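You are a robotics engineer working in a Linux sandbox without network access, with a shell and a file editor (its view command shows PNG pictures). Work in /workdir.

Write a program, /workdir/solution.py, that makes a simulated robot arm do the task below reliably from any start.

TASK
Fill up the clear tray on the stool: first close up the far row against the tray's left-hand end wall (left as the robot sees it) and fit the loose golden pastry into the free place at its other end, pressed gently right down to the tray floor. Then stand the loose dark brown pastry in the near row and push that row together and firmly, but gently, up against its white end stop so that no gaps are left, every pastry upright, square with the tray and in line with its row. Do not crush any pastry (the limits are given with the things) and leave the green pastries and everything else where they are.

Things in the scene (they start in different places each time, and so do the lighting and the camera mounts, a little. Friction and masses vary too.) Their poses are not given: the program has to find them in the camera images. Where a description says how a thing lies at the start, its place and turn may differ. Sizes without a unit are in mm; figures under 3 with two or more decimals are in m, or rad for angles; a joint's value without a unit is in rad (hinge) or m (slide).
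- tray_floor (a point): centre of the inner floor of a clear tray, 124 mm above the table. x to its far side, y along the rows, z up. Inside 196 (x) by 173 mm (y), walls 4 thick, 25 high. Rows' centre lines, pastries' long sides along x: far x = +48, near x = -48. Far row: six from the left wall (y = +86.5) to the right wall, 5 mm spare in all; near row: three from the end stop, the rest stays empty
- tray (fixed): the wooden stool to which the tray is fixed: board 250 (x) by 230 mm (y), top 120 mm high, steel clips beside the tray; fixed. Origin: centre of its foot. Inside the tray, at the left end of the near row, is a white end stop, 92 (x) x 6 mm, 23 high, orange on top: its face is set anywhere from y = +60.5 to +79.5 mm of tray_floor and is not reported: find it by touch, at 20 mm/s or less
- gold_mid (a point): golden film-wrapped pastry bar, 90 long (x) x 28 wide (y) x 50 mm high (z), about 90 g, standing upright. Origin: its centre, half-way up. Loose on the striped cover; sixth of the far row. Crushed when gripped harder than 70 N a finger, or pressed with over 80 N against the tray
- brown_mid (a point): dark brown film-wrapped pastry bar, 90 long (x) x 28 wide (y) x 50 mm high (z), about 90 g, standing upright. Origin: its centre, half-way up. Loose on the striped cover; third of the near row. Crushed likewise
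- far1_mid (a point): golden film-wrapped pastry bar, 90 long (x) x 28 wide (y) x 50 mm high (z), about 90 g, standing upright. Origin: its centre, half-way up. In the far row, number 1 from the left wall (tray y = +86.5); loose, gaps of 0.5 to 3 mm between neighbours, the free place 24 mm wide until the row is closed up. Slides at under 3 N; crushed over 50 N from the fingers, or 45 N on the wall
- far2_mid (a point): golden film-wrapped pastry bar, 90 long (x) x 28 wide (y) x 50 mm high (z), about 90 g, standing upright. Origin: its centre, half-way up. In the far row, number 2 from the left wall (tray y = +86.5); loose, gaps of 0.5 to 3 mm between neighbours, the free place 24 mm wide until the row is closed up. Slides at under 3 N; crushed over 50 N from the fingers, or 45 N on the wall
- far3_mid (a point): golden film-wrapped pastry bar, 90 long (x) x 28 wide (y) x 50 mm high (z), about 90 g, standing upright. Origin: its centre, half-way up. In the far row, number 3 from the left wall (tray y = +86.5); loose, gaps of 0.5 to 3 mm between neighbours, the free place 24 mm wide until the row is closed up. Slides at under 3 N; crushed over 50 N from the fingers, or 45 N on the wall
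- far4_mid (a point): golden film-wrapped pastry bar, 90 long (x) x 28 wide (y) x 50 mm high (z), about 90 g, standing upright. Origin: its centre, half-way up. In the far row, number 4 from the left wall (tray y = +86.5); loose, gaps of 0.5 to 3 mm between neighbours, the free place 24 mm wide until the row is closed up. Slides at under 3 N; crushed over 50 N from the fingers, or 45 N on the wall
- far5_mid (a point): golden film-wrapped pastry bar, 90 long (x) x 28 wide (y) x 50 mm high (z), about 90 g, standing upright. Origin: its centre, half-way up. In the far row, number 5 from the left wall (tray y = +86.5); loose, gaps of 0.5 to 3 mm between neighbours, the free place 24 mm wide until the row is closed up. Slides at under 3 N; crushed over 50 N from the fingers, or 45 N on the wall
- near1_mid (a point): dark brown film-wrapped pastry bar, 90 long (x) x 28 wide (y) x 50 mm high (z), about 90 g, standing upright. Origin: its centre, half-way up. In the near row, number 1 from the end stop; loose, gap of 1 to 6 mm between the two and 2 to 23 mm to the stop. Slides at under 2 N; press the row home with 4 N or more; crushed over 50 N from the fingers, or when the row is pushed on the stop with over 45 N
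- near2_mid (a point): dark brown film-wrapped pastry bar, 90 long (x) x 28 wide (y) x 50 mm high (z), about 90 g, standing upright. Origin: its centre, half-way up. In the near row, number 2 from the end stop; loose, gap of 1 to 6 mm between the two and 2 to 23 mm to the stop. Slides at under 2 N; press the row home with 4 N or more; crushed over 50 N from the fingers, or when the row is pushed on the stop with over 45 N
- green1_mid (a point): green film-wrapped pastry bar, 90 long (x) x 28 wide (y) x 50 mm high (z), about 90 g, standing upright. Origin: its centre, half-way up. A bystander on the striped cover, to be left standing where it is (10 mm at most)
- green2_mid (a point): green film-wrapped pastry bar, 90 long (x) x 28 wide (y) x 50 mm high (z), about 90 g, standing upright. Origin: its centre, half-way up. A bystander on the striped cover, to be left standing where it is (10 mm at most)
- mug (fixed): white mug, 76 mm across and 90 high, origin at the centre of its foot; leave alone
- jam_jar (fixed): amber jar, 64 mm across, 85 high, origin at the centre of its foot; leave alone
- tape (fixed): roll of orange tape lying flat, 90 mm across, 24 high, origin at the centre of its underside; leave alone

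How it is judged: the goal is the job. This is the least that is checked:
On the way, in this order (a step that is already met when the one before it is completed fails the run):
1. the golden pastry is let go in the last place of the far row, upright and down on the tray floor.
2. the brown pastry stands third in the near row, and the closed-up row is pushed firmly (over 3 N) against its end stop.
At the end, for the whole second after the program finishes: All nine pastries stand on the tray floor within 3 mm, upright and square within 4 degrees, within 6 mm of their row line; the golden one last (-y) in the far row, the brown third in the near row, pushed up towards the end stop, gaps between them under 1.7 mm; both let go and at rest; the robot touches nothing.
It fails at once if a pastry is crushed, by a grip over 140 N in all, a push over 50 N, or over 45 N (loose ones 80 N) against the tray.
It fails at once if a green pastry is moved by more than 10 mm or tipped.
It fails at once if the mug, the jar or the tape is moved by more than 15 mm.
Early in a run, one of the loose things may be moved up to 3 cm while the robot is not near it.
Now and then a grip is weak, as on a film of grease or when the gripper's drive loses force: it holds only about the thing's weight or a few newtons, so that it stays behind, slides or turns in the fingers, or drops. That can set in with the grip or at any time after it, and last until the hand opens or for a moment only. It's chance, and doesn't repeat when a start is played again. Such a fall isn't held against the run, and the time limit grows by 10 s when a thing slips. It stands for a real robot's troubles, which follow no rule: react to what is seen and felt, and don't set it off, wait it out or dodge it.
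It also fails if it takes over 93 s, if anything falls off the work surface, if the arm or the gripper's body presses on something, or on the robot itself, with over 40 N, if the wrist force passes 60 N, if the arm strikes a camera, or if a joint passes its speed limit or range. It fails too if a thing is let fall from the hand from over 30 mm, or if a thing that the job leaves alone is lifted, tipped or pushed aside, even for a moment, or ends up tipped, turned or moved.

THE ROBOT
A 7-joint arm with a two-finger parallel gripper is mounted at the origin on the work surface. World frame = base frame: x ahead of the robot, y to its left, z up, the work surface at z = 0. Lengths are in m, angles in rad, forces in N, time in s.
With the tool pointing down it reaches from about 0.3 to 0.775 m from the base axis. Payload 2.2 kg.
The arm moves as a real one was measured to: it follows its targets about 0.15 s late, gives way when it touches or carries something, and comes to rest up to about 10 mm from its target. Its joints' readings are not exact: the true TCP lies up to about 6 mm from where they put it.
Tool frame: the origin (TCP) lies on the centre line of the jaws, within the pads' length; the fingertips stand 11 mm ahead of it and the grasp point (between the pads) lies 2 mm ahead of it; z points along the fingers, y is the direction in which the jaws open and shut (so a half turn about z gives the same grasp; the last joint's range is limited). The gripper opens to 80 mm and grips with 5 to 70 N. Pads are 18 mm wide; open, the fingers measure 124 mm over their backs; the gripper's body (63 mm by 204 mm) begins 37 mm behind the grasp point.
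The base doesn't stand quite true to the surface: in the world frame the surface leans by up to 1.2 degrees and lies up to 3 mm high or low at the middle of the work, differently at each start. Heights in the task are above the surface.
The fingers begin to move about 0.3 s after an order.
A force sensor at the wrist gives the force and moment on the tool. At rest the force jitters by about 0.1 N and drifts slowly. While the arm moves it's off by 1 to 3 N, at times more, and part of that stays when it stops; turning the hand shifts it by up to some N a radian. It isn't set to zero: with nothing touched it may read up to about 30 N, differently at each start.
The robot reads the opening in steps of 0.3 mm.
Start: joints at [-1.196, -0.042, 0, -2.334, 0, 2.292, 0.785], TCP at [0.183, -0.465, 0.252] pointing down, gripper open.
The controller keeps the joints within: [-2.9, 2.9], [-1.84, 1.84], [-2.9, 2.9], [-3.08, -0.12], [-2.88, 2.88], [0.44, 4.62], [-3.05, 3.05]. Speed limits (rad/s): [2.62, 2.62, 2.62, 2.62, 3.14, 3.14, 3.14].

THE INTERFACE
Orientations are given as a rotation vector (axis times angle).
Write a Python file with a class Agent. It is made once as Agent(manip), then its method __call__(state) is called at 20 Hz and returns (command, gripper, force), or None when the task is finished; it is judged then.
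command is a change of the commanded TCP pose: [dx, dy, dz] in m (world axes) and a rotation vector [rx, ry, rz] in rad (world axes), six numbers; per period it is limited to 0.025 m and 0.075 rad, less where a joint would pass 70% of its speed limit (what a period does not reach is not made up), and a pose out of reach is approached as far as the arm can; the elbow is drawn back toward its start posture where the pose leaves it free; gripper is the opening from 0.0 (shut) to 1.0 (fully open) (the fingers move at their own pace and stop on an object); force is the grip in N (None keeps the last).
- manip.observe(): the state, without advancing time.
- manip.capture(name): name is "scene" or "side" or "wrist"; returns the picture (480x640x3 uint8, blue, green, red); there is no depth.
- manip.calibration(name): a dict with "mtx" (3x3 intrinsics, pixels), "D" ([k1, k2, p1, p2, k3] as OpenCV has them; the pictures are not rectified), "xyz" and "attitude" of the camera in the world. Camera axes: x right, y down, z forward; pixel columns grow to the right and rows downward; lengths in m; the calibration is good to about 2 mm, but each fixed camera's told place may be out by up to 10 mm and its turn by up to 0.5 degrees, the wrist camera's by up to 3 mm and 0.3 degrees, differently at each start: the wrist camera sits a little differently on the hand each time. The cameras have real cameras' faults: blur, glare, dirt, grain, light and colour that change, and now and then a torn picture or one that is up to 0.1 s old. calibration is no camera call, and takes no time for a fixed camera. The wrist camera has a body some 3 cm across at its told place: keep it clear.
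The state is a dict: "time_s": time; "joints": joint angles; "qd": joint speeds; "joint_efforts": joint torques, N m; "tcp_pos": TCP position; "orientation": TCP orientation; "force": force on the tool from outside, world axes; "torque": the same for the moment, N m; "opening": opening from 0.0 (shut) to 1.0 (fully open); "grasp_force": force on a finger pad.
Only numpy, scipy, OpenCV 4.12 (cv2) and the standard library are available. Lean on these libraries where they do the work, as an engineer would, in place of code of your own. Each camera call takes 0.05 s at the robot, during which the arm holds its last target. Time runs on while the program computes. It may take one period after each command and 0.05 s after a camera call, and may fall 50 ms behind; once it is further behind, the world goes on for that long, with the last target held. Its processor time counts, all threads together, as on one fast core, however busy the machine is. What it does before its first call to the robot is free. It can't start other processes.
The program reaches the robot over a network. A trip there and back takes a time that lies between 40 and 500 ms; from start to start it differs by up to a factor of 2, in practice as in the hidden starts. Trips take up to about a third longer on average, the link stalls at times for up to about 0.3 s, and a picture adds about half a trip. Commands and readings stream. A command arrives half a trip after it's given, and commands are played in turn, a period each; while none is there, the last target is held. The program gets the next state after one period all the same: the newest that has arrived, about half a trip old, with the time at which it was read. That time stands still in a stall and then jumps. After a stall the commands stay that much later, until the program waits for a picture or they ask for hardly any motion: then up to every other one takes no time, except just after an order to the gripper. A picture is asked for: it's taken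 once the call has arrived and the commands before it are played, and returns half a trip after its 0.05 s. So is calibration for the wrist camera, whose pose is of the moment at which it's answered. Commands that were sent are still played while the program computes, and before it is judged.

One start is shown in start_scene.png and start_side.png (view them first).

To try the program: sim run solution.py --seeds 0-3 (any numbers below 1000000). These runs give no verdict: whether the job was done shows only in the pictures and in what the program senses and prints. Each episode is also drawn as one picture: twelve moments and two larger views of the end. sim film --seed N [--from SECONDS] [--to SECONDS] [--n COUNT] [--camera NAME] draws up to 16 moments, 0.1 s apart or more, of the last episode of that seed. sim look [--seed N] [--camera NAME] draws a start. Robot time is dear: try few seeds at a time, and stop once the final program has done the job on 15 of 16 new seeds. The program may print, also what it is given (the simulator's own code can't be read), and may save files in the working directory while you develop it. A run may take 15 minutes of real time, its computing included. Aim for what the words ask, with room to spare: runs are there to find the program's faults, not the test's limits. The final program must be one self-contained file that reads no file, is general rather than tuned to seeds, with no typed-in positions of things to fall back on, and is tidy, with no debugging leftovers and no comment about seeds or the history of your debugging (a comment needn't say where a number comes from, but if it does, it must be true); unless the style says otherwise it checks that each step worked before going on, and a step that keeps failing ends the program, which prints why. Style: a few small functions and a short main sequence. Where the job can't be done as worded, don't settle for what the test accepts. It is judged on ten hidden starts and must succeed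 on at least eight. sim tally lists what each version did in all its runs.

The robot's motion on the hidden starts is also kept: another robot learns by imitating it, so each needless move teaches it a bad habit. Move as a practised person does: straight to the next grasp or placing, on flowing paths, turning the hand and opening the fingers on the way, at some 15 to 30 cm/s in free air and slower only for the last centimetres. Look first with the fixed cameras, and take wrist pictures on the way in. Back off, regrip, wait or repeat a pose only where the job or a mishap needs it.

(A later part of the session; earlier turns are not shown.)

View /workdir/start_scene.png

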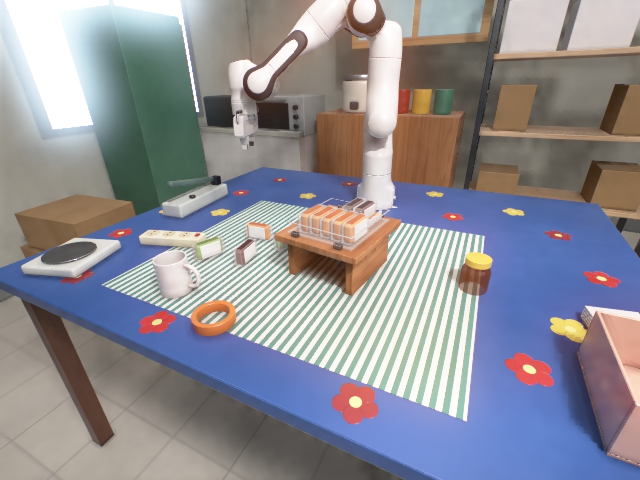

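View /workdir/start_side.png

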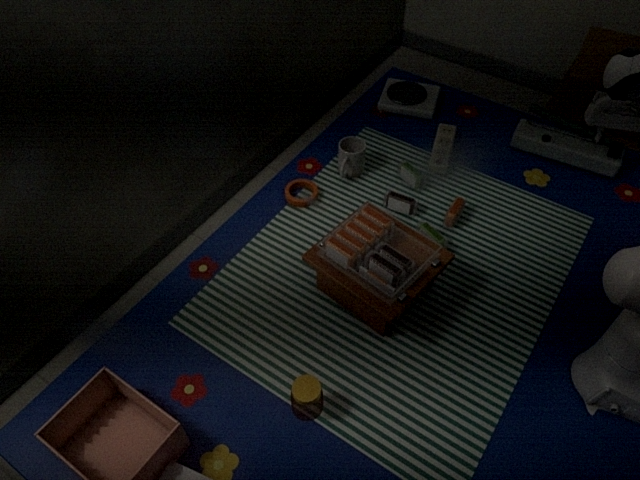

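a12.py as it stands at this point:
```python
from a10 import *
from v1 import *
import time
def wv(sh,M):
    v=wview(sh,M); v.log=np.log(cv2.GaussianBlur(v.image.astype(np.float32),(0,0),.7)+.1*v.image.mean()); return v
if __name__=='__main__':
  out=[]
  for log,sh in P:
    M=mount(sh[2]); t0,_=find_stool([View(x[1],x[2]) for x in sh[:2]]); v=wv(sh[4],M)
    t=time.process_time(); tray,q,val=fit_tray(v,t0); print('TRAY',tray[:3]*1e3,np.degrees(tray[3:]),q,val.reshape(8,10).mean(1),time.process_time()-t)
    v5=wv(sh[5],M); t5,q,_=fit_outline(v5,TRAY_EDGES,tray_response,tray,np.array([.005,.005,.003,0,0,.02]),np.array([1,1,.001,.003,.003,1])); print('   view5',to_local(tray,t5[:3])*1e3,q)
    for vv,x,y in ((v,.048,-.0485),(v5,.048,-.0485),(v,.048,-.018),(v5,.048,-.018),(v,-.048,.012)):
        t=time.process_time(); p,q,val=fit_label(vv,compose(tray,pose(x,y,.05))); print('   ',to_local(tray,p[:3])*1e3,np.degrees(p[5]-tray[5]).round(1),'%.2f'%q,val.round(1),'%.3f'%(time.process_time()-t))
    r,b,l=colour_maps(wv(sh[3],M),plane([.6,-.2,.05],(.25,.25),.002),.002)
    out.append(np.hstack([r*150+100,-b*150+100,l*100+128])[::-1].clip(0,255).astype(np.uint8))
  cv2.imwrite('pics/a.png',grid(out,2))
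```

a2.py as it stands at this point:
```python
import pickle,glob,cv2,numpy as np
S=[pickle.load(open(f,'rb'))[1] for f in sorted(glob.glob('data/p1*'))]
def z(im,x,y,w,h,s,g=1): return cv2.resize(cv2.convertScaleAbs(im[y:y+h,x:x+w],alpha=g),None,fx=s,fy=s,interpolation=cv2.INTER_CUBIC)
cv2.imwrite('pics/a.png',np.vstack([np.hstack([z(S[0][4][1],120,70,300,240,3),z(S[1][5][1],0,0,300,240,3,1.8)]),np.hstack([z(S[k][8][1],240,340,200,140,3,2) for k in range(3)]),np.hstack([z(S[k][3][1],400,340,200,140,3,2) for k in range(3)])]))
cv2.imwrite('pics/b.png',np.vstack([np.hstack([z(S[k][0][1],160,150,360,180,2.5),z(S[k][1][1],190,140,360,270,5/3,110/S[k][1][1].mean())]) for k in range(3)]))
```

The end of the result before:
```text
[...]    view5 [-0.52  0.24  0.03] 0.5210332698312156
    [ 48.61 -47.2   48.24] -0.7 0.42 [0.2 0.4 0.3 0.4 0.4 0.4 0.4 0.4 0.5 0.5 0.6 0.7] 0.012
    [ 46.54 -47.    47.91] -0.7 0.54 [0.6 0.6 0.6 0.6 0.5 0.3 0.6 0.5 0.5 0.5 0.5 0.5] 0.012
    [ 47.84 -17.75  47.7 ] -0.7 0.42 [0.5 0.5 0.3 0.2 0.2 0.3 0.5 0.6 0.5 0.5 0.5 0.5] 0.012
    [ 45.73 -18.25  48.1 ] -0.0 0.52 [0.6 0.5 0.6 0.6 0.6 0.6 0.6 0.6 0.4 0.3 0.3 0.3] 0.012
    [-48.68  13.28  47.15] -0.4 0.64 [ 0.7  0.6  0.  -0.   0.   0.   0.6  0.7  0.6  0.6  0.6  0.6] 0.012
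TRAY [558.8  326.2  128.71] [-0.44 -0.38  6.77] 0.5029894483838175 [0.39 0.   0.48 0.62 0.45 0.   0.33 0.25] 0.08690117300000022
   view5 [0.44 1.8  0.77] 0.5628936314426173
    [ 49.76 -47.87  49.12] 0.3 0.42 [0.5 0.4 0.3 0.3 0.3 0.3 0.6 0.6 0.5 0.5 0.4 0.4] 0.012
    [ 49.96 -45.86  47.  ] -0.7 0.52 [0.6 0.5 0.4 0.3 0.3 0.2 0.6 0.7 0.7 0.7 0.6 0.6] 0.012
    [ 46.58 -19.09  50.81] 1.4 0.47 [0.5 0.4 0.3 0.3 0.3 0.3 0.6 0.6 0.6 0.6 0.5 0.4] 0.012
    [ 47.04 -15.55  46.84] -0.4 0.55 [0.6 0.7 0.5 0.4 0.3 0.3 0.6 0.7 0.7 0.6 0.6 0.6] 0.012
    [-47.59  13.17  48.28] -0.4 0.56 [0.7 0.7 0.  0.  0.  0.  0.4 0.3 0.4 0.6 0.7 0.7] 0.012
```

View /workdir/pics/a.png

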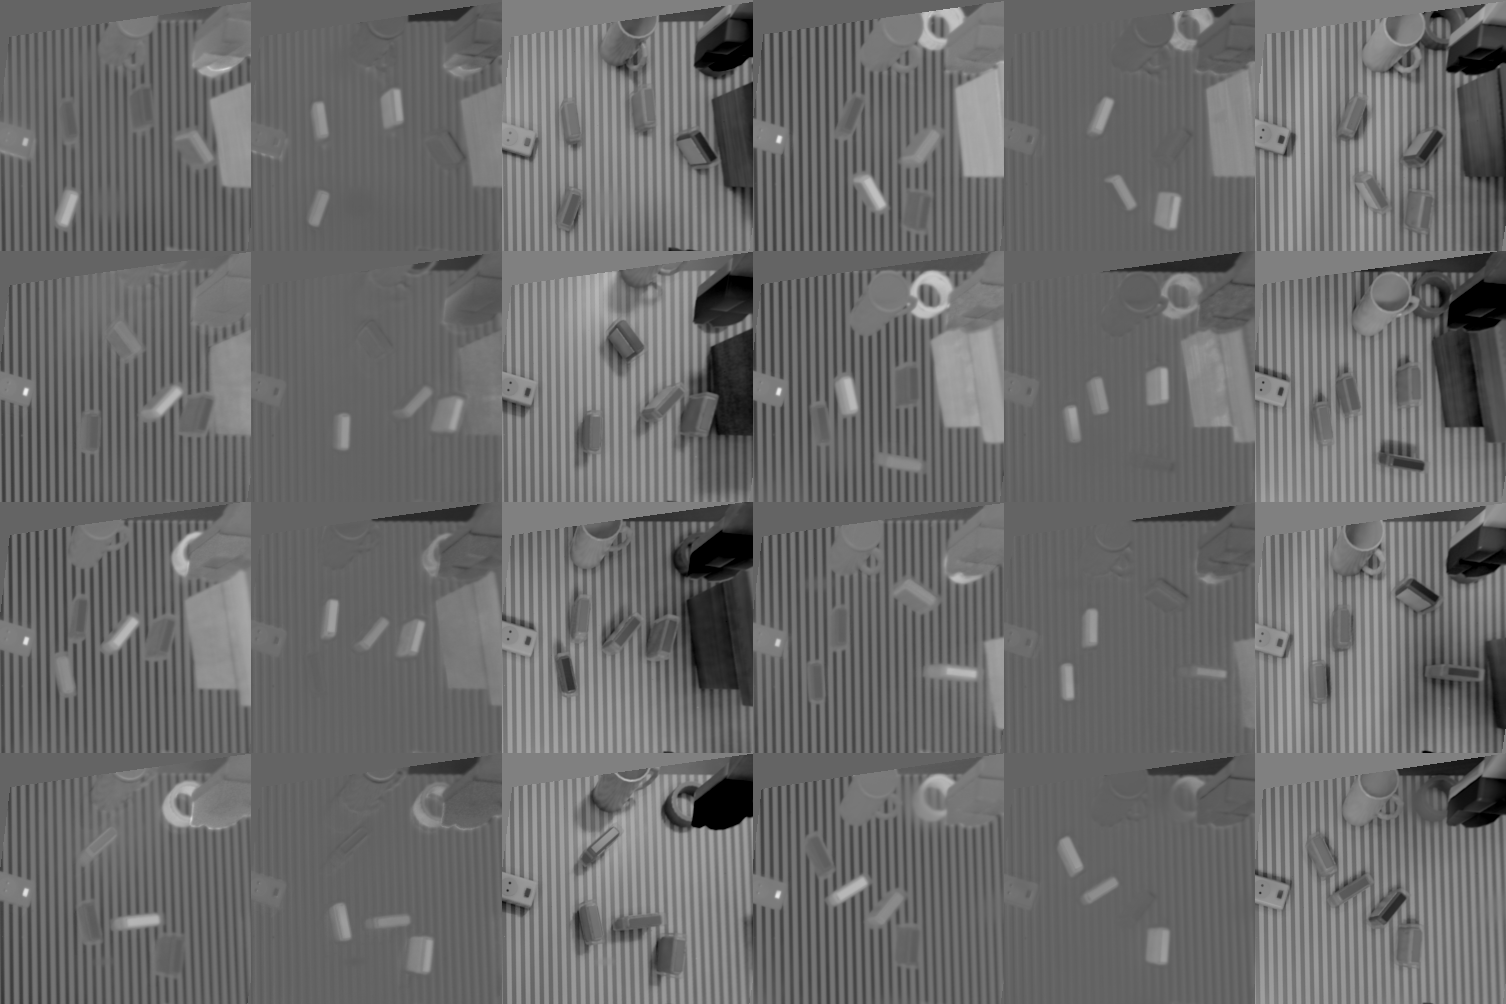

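```bash
cd /workdir; cat >> v1.py <<'E'
from scipy.ndimage import maximum_filter
RIM=outline(.101,.0895,.025,10,10); TRAY_EDGES=np.vstack([RIM,outline(.124,.114,-.004,10,10)])
LABEL=np.array([.0315,.0076])
def vsample(view,pts): return cv2.remap(view.log,view.project(pts).astype(np.float32),None,cv2.INTER_LINEAR,borderMode=cv2.BORDER_REPLICATE)
def label_kernels(yaw,step):
    x,y=np.moveaxis(np.abs(to_local(pose(yaw=yaw),plane(0,(np.ceil(.036/step)*step,)*2,step))[...,:2])-LABEL,2,0)
    unit=lambda k:(k/k.sum()).astype(np.float32)
    inner=unit((x<-.003)&(y<-.003)); line=lambda a,b:unit(np.exp(-(a/step)**2)*(b<-.001))
    return .7*(line(y,x)-1.3*inner),.3*(line(x,y)-1.3*inner)
def find_labels(view,centre,half,step):
    pts=plane(centre,half,step); L=vsample(view,pts)
    gx,gy=cv2.Sobel(L,-1,0,1)/8,cv2.Sobel(L,-1,1,0)/8
    xx,xy,yy=(gx*gx).sum(2),(gx*gy).sum(2),(gy*gy).sum(2)
    yaws=np.radians(np.arange(-90,90,6)); sc=[]
    for a in yaws:
        c,s=np.cos(a),np.sin(a); along=(c*c*xx+2*c*s*xy+s*s*yy).astype(np.float32)
        g=[np.sqrt(np.abs(e)) for e in (xx+yy-along,along)]
        sc.append(sum(cv2.filter2D(e/(e+.05),-1,k) for e,k in zip(g,label_kernels(a,step))))
    sc=np.array(sc); top=sc.max(0)
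    I,J=np.nonzero((top==maximum_filter(top,int(.012/step)))&(top>.12))
    cloth=np.median(cv2.GaussianBlur(view.log[:365:4,::4],(0,0),4).reshape(-1,3)@OPP,0)
    out=[]
    for i,j in zip(I,J):
        p=pose(*pts[i,j],yaw=yaws[sc[:,i,j].argmax()])
        col=vsample(view,to_world(p,plane(0,(.028,.006),.004))).mean((0,1))@OPP-cloth
        out.append((top[i,j],p,col))
    return sorted(out,key=lambda o:-o[0])
OPP=np.array([[0,-1,1],[1,-1,0],[0,1,0]],np.float32).T
E
cat > a13.py <<'E'
from a12 import *
out=[]
sets=[(sh[3],mount(sh[2])) for log,sh in P]+[(s[4],mount(s[3])) for s in S[:3]]
for s,M in sets:
    v=wv(s,M); t=time.process_time(); f=find_labels(v,[.56,-.23,.05],(.24,.26),.002); print(time.process_time()-t,len(f))
    im=cv2.convertScaleAbs(v.image,alpha=110/v.image.mean())
    for k,(q,p,c) in enumerate(f[:11]):
        uv=v.project(to_world(p,LABEL_EDGES.reshape(-1,3))).astype(np.int32); cv2.polylines(im,[uv],True,(0,0,255)); cv2.putText(im,str(k),tuple(uv[0]),0,.5,(0,255,255),2); print('  ',k,'%.2f'%q,c)
    out.append(im)
cv2.imwrite('pics/a.png',grid(out,3))
E
python3 a13.py
```

View /workdir/pics/a.png

```text
0.28048329800000005 83
   0 0.49 [ 0.5  -0.24 -0.39]
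   1 0.46 [-0.03 -0.31 -0.13]
   2 0.46 [-0.05 -0.35 -0.16]
   3 0.34 [0.07 0.01 0.29]
   4 0.30 [-0.02 -0.02  0.07]
   5 0.30 [ 0.07  0.02 -0.13]
   6 0.29 [-0.13 -0.03 -0.13]
   7 0.28 [-0.02 -0.25 -0.22]
   8 0.28 [ 0.1  -0.    0.32]
   9 0.28 [-0.13 -0.03 -0.12]
   10 0.28 [ 0.32 -0.19 -0.73]
0.26213259099999986 93
   0 0.49 [ 0.29  0.03 -0.89]
   1 0.45 [ 0.58 -0.28 -0.3 ]
   2 0.38 [0.18 0.03 0.13]
   3 0.38 [-0.03 -0.37 -0.2 ]
   4 0.36 [0.13 0.01 0.32]
   5 0.36 [-0.02 -0.37 -0.3 ]
   6 0.34 [ 0.16  0.05 -0.61]
   7 0.33 [ 0.19 -0.08  0.33]
   8 0.31 [-0.23 -0.01 -0.11]
   9 0.31 [ 0.15  0.02 -0.01]
   10 0.30 [ 0.17  0.05 -0.86]
0.26363660099999997 90
   0 0.43 [-0.03 -0.33 -0.2 ]
   1 0.42 [ 0.52 -0.22 -0.31]
   2 0.36 [0.11 0.01 0.19]
   3 0.34 [-0.17 -0.02 -0.19]
   4 0.34 [ 0.09 -0.01 -0.3 ]
   5 0.32 [ 0.13  0.01 -0.46]
   6 0.32 [-0.03 -0.36 -0.26]
   7 0.31 [-0.2  -0.01 -0.2 ]
   8 0.30 [-0.05  0.37 -0.5 ]
   9 0.28 [ 0.14 -0.05  0.15]
   10 0.27 [ 0.18  0.02 -0.36]
0.26565809200000023 104
   0 0.56 [ 0.25  0.03 -0.75]
   1 0.51 [ 0.54 -0.27 -0.37]
   2 0.43 [-0.05 -0.38 -0.25]
   3 0.41 [-0.03 -0.32 -0.19]
   4 0.36 [0.11 0.02 0.1 ]
   5 0.35 [-0.25 -0.02 -0.32]
   6 0.35 [-0.19 -0.02 -0.24]
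   7 0.33 [-0.08  0.38 -0.49]
   8 0.30 [-0.24 -0.01 -0.22]
   9 0.29 [ 0.23  0.02 -0.63]
   10 0.29 [-0.   -0.25 -0.32]
0.25835709999999956 96
   0 0.55 [-0.06 -0.38 -0.21]
   1 0.55 [ 0.27  0.02 -0.75]
   2 0.46 [ 0.53 -0.23 -0.46]
   3 0.40 [-0.03 -0.33 -0.48]
   4 0.36 [-0.17 -0.02 -0.21]
   5 0.34 [0.1  0.02 0.13]
   6 0.33 [-0.2  -0.01 -0.27]
   7 0.32 [-0.27 -0.01 -0.36]
   8 0.31 [ 0.11  0.04 -0.52]
   9 0.30 [-0.27 -0.01 -0.38]
   10 0.30 [ 0.12  0.05 -0.55]
0.2576149889999999 80
   0 0.46 [-0.02 -0.33 -0.24]
   1 0.38 [ 0.52 -0.22 -0.67]
   2 0.38 [-0.03 -0.35 -0.23]
   3 0.35 [-0.1  -0.01 -0.09]
   4 0.35 [0.11 0.02 0.23]
   5 0.30 [-0.21 -0.01 -0.21]
   6 0.29 [-0.24 -0.01 -0.19]
   7 0.29 [ 0.13  0.06 -0.79]
   8 0.29 [ 0.13  0.02 -0.1 ]
   9 0.29 [0.13 0.04 0.03]
   10 0.28 [ 0.24  0.06 -0.89]
0.2739511560000003 86
   0 0.47 [ 0.51 -0.24 -0.33]
   1 0.45 [0.16 0.02 0.16]
   2 0.41 [-0.03 -0.34 -0.13]
   3 0.36 [-0.03 -0.33 -0.19]
   4 0.35 [0.11 0.01 0.21]
   5 0.34 [ 0.14  0.05 -0.54]
   6 0.34 [-0.1   0.38 -0.57]
   7 0.31 [-0.19 -0.01 -0.24]
   8 0.30 [-0.11 -0.02 -0.22]
   9 0.29 [-0.01 -0.23 -0.48]
   10 0.29 [-0.09  0.38 -0.55]
0.26239078100000013 80
   0 0.52 [ 0.25  0.03 -0.82]
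   1 0.51 [ 0.54 -0.27 -0.39]
   2 0.48 [-0.02 -0.31 -0.2 ]
   3 0.42 [-0.02 -0.31 -0.2 ]
   4 0.36 [-0.15 -0.02 -0.23]
   5 0.36 [-0.05  0.33 -0.51]
   6 0.35 [0.11 0.01 0.12]
   7 0.33 [-0.19 -0.02 -0.3 ]
   8 0.32 [ 0.17 -0.08  0.16]
   9 0.31 [-0.24 -0.01 -0.33]
   10 0.31 [-0.04  0.33 -0.54]
0.27273379500000017 138
   0 0.64 [ 0.25  0.03 -0.74]
   1 0.49 [ 0.49 -0.16 -0.3 ]
   2 0.42 [-0.03 -0.33 -0.22]
   3 0.41 [-0.03 -0.32 -0.21]
   4 0.40 [-0.04 -0.35 -0.21]
   5 0.36 [0.14 0.01 0.2 ]
   6 0.36 [-0.03 -0.33 -0.23]
   7 0.33 [-0.03 -0.32 -0.23]
   8 0.33 [-0.02 -0.28 -0.18]
   9 0.32 [0.14 0.01 0.12]
   10 0.32 [-0.15 -0.02 -0.19]
0.2639878119999999 132
   0 0.50 [-0.06 -0.33 -0.19]
   1 0.40 [ 0.5  -0.21 -0.4 ]
   2 0.35 [ 0.1  -0.01  0.25]
   3 0.34 [ 0.5  -0.22 -0.42]
   4 0.34 [-0.18 -0.01 -0.26]
   5 0.33 [ 0.12 -0.06  0.02]
   6 0.33 [ 0.13 -0.07  0.03]
   7 0.33 [ 0.13 -0.06  0.03]
   8 0.32 [ 0.12 -0.06  0.02]
   9 0.32 [0.05 0.03 0.03]
   10 0.31 [ 0.5  -0.22 -0.43]
0.2605389600000003 118
   0 0.52 [-0.02 -0.28 -0.22]
   1 0.36 [0.14 0.   0.09]
   2 0.35 [ 0.18  0.06 -0.44]
   3 0.32 [0.09 0.02 0.1 ]
   4 0.32 [ 0.19  0.05 -0.47]
   5 0.31 [0.12 0.03 0.08]
   6 0.29 [-0.01  0.32 -0.68]
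   7 0.28 [-0.21 -0.   -0.25]
   8 0.28 [ 0.11  0.09 -0.95]
   9 0.27 [0.02 0.05 0.15]
   10 0.27 [0.02 0.05 0.15]
```

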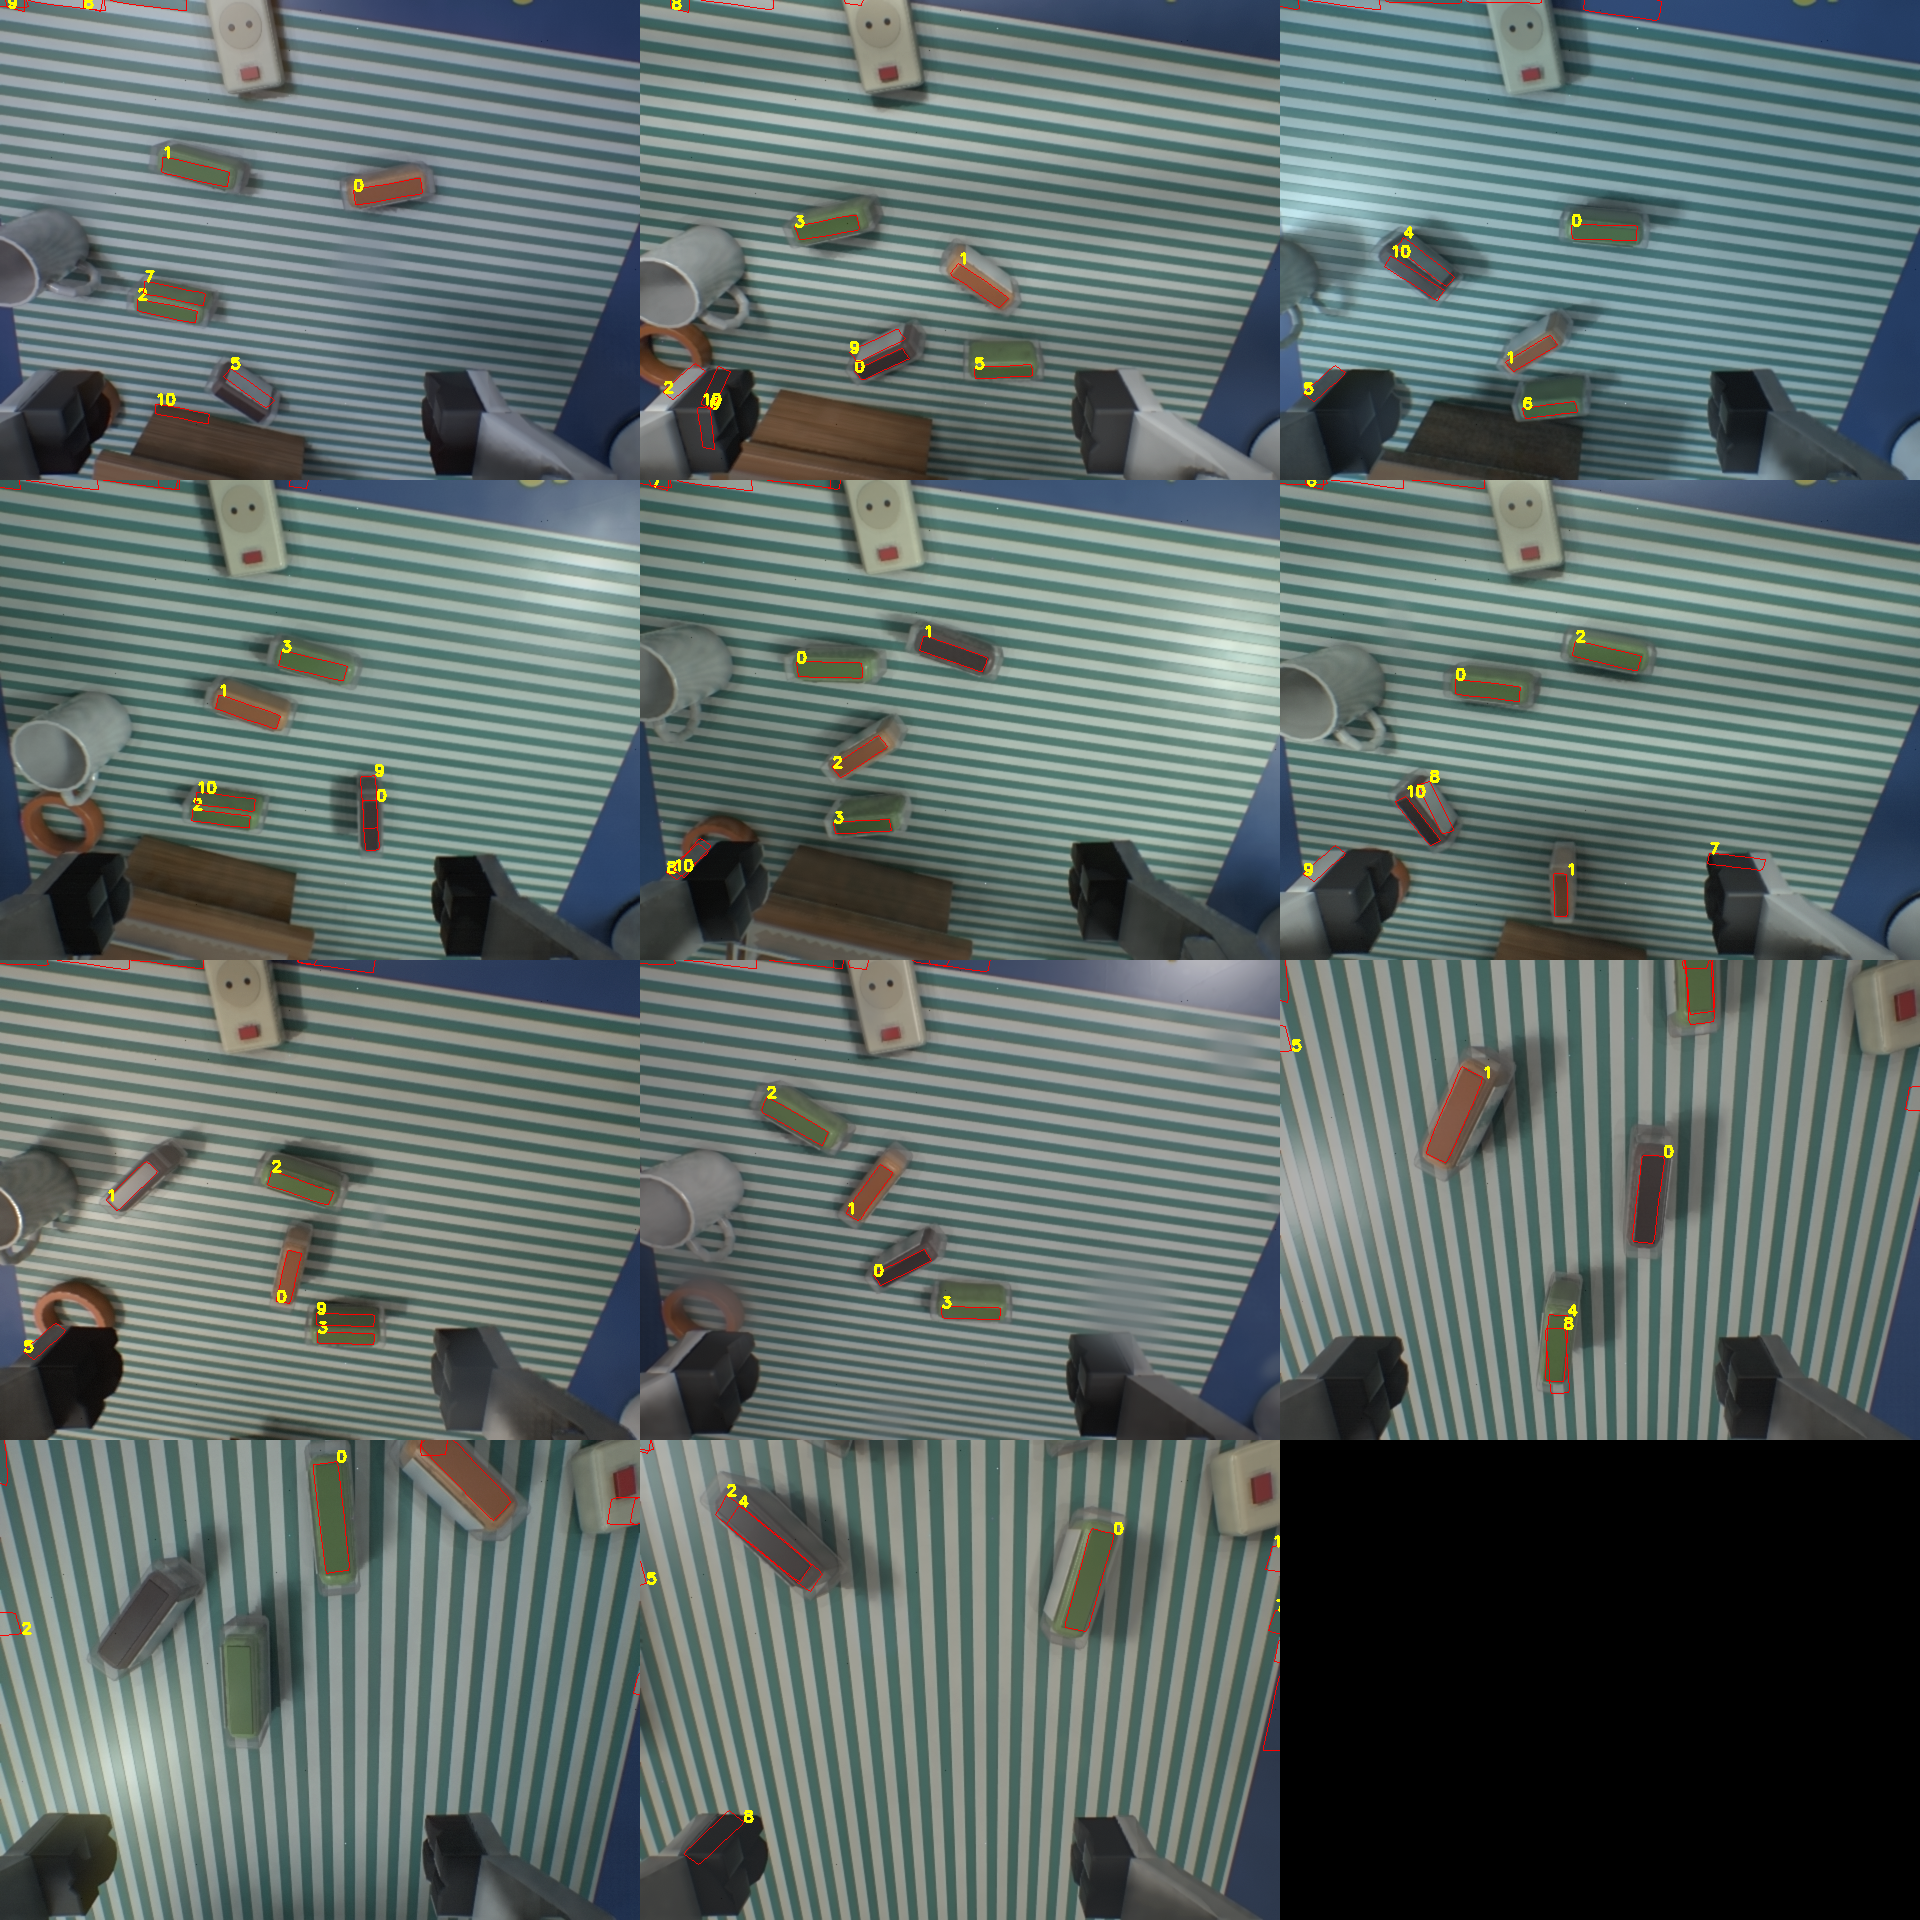

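```bash
cd /workdir; cat >> v1.py <<'E'
from scipy.ndimage import minimum_filter
def colours(view,pts):
    cloth=np.median(cv2.GaussianBlur(view.log[:365:4,::4],(0,0),4).reshape(-1,3)@OPP,0)
    uv=view.project(pts); u,v=uv[...,0],uv[...,1]
    seen=(u>0)&(u<639)&(v>0)&(v<479)&((v<362)|(np.abs(u-280)<1800*view.opening))
    L=vsample(view,pts); r,b,l=np.moveaxis(L@OPP-cloth,2,0)
    c=dict(golden=np.minimum((r-.15)/.25,-b/.12),green=np.minimum(-b/.22,(.25-r)/.2),
           brown=np.minimum.reduce([(r-.06)/.14,(b+.12)/.1,(.5-r)/.1,np.maximum(.5,.6-l)]),
           white=np.minimum.reduce([(r+.02)/.08,(.3-r)/.08,(.12-abs(b))/.05]))
    return L,{k:(x.clip(0,1)*seen).astype(np.float32) for k,x in c.items()},seen
def label_kernels(yaw,step):
    x,y=np.moveaxis(np.abs(to_local(pose(yaw=yaw),plane(0,(np.ceil(.036/step)*step,)*2,step))[...,:2])-LABEL,2,0)
    unit=lambda k:(k/k.sum()).astype(np.float32)
    inner=unit((x<-.002)&(y<-.0025)); line=lambda a,b:unit(np.exp(-(a/step)**2)*(b<-.001))
    return .7*(line(y,x)-1.3*inner),.3*(line(x,y)-1.3*inner),inner
def find_labels(view,centre,half,step,names,tray):
    pts=plane(centre,half,step); L,col,seen=colours(view,pts)
    gx,gy=cv2.Sobel(L,-1,0,1)/8,cv2.Sobel(L,-1,1,0)/8
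    xx,xy,yy=(gx*gx).sum(2),(gx*gy).sum(2),(gy*gy).sum(2)
    C=np.dstack([col[n] for n in names]); n=int(.12/step)
    wide=cv2.blur(C,(n,n)).reshape(C.shape)
    yaws=np.radians(np.arange(-90,90,7.5)); sc=[]
    for a in yaws:
        c,s=np.cos(a),np.sin(a); along=(c*c*xx+2*c*s*xy+s*s*yy).astype(np.float32)
        g=[np.sqrt(np.abs(e))*seen for e in (xx+yy-along,along)]; K=label_kernels(a,step)
        edge=sum(cv2.filter2D(e/(e+.05),-1,k) for e,k in zip(g,K))
        sc.append((.3+edge[...,None])*(cv2.filter2D(C,-1,K[2]).reshape(C.shape)-wide).clip(0))
    free=(np.abs(to_local(tray,pts)[...,:2])-BOARD/2).max(2)>.035
    sc=np.array(sc); top=sc.max(0)*free[...,None]; out={}
    for k,name in enumerate(names):
        out[name]=[]
        for _ in range(3):
            i,j=np.unravel_index(top[...,k].argmax(),free.shape)
            out[name].append((top[i,j,k],pose(*pts[i,j],yaw=yaws[sc[:,i,j,k].argmax()])))
            top[np.linalg.norm(pts-pts[i,j],axis=2)<.055,k]=0
    return out
def find_mug(view,centre,half):
    step=.004; hull=[]
    for z in (.005,.045,.085):
        pts=plane([*centre[:2],z],half,step); _,c,seen=colours(view,pts)
        hull.append(np.where(seen,c['white'],.6))
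    disc=cv2.getStructuringElement(cv2.MORPH_ELLIPSE,(19,19)).astype(np.float32)
    s=cv2.filter2D(np.min(hull,0),-1,disc/disc.sum()); i,j=np.unravel_index(s.argmax(),s.shape)
    return s.max(),pts[i,j]
E
cat > a13.py <<'E'
from a12 import *
out=[]
sets=[(sh[3],mount(sh[2]),sh) for log,sh in P]+[(s[4],mount(s[3]),s) for s in S[:3]]
for s,M,sh in sets:
    t0,_=find_stool([View(x[1],x[2]) for x in sh[:2]])
    v=wv(s,M); v.opening=.08; t=time.process_time(); f=find_labels(v,[.56,-.23,.05],(.22,.26),.002,['golden','brown','green'],t0); print(time.process_time()-t,{n:[round(float(q),2) for q,p in l] for n,l in f.items()})
    im=cv2.convertScaleAbs(v.image,alpha=110/v.image.mean())
    for n,l in f.items():
      for k,(q,p) in enumerate(l[:2]):
        if k==0 or n=='green': p,q,_=fit_label(v,p,.004); print('     ',n,'%.2f'%q,p[2]*1e3)
        uv=v.project(to_world(p,LABEL_EDGES.reshape(-1,3))).astype(np.int32); cv2.polylines(im,[uv],True,(0,0,255)); cv2.putText(im,n[:2]+str(k),tuple(uv[0]),0,.5,(0,255,255),2)
    q,m=find_mug(v,[.6,-.23],(.28,.26)); print('   mug',q,m)
    a=np.linspace(0,6.3,30)
    for z in (.09,0): cv2.polylines(im,[v.project(np.c_[m[0]+.038*np.cos(a),m[1]+.038*np.sin(a),a*0+z]).astype(np.int32)],True,(255,0,0))
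    out.append(im)
cv2.imwrite('pics/a.png',grid(out,3))
E
python3 a13.py
```

View /workdir/pics/a.png

```text
0.528616913 {'golden': [0.65, 0.22, 0.18], 'brown': [0.43, 0.14, 0.07], 'green': [0.61, 0.54, 0.11]}
      golden 0.23 49.53048971669068
      brown 0.00 50.0
      green 0.29 46.11720121328352
      green 0.30 49.05972980255741
   mug 0.7562214 [ 0.78 -0.2   0.09]
0.47934947399999994 {'golden': [0.63, 0.22, 0.19], 'brown': [0.47, 0.13, 0.12], 'green': [0.56, 0.47, 0.12]}
      golden 0.27 48.71201269760901
      brown 0.36 49.982783538360486
      green 0.31 49.986950101579396
      green 0.04 49.999999971504415
   mug 0.92682296 [ 0.77 -0.18  0.09]
0.4740003129999999 {'golden': [0.61, 0.05, 0.05], 'brown': [0.34, 0.11, 0.1], 'green': [0.62, 0.44, 0.12]}
      golden 0.25 49.94567879126065
      brown 0.23 50.07352100827673
      green 0.28 46.93215980553526
      green 0.00 50.0
   mug 0.83710754 [ 0.76 -0.23  0.09]
0.4852217969999999 {'golden': [0.64, 0.19, 0.14], 'brown': [0.62, 0.11, 0.1], 'green': [0.6, 0.53, 0.12]}
      golden 0.28 46.7890394891642
      brown 0.27 49.74132084248415
      green 0.31 47.45431377930065
      green 0.27 50.29402222280172
   mug 0.99441165 [ 0.74 -0.2   0.09]
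0.4767058839999998 {'golden': [0.65, 0.24, 0.08], 'brown': [0.56, 0.12, 0.07], 'green': [0.69, 0.53, 0.12]}
      golden 0.28 49.837880627690716
      brown 0.37 47.65688280252958
      green 0.34 46.62282265312508
      green 0.26 49.89898346368754
   mug 0.8159042 [ 0.78 -0.27  0.09]
0.48415300600000055 {'golden': [0.54, 0.23, 0.21], 'brown': [0.37, 0.16, 0.14], 'green': [0.63, 0.57, 0.11]}
      golden 0.00 50.0
      brown 0.23 50.60685028459302
      green 0.31 47.135468638093386
      green 0.29 47.25172972057319
   mug 0.9081534 [ 0.76 -0.25  0.09]
0.484350686 {'golden': [0.65, 0.24, 0.12], 'brown': [0.24, 0.09, 0.07], 'green': [0.55, 0.47, 0.13]}
      golden 0.24 49.9184272794178
      brown 0.17 49.78496735343888
      green 0.23 50.318711109031895
      green 0.00 50.0
   mug 0.81347865 [ 0.68 -0.23  0.09]
0.4752277030000007 {'golden': [0.68, 0.05, 0.05], 'brown': [0.59, 0.24, 0.15], 'green': [0.61, 0.5, 0.12]}
      golden 0.28 49.68047319385807
      brown 0.32 49.69850247816505
      green 0.33 52.548707667941336
      green 0.29 46.32190942590734
   mug 0.91419667 [ 0.76 -0.23  0.09]
0.4735145530000002 {'golden': [0.68, 0.03, 0.02], 'brown': [0.59, 0.09, 0.08], 'green': [0.5, 0.26, 0.1]}
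      golden 0.39 46.18283050801742
      brown 0.43 48.24389115922559
      green 0.17 49.95319206187493
      green 0.31 49.7352706149279
   mug 0.6358197 [0.46 0.01 0.09]
0.48284517599999965 {'golden': [0.56, 0.03, 0.02], 'brown': [0.37, 0.09, 0.04], 'green': [0.64, 0.51, 0.08]}
      golden 0.48 49.80201176179837
      brown 0.39 47.32113239606821
      green 0.42 54.855713344205405
      green 0.46 52.61557736363726
   mug 0.6696721 [ 0.39 -0.07  0.09]
0.4860089270000003 {'golden': [0.03, 0.0, 0.0], 'brown': [0.35, 0.09, 0.06], 'green': [0.72, 0.08, 0.02]}
      golden 0.20 50.24073220768644
      brown 0.32 50.365030274107866
      green 0.46 52.96529236824411
      green 0.22 49.374962900415575
   mug 0.6 [ 0.45 -0.49  0.09]
```

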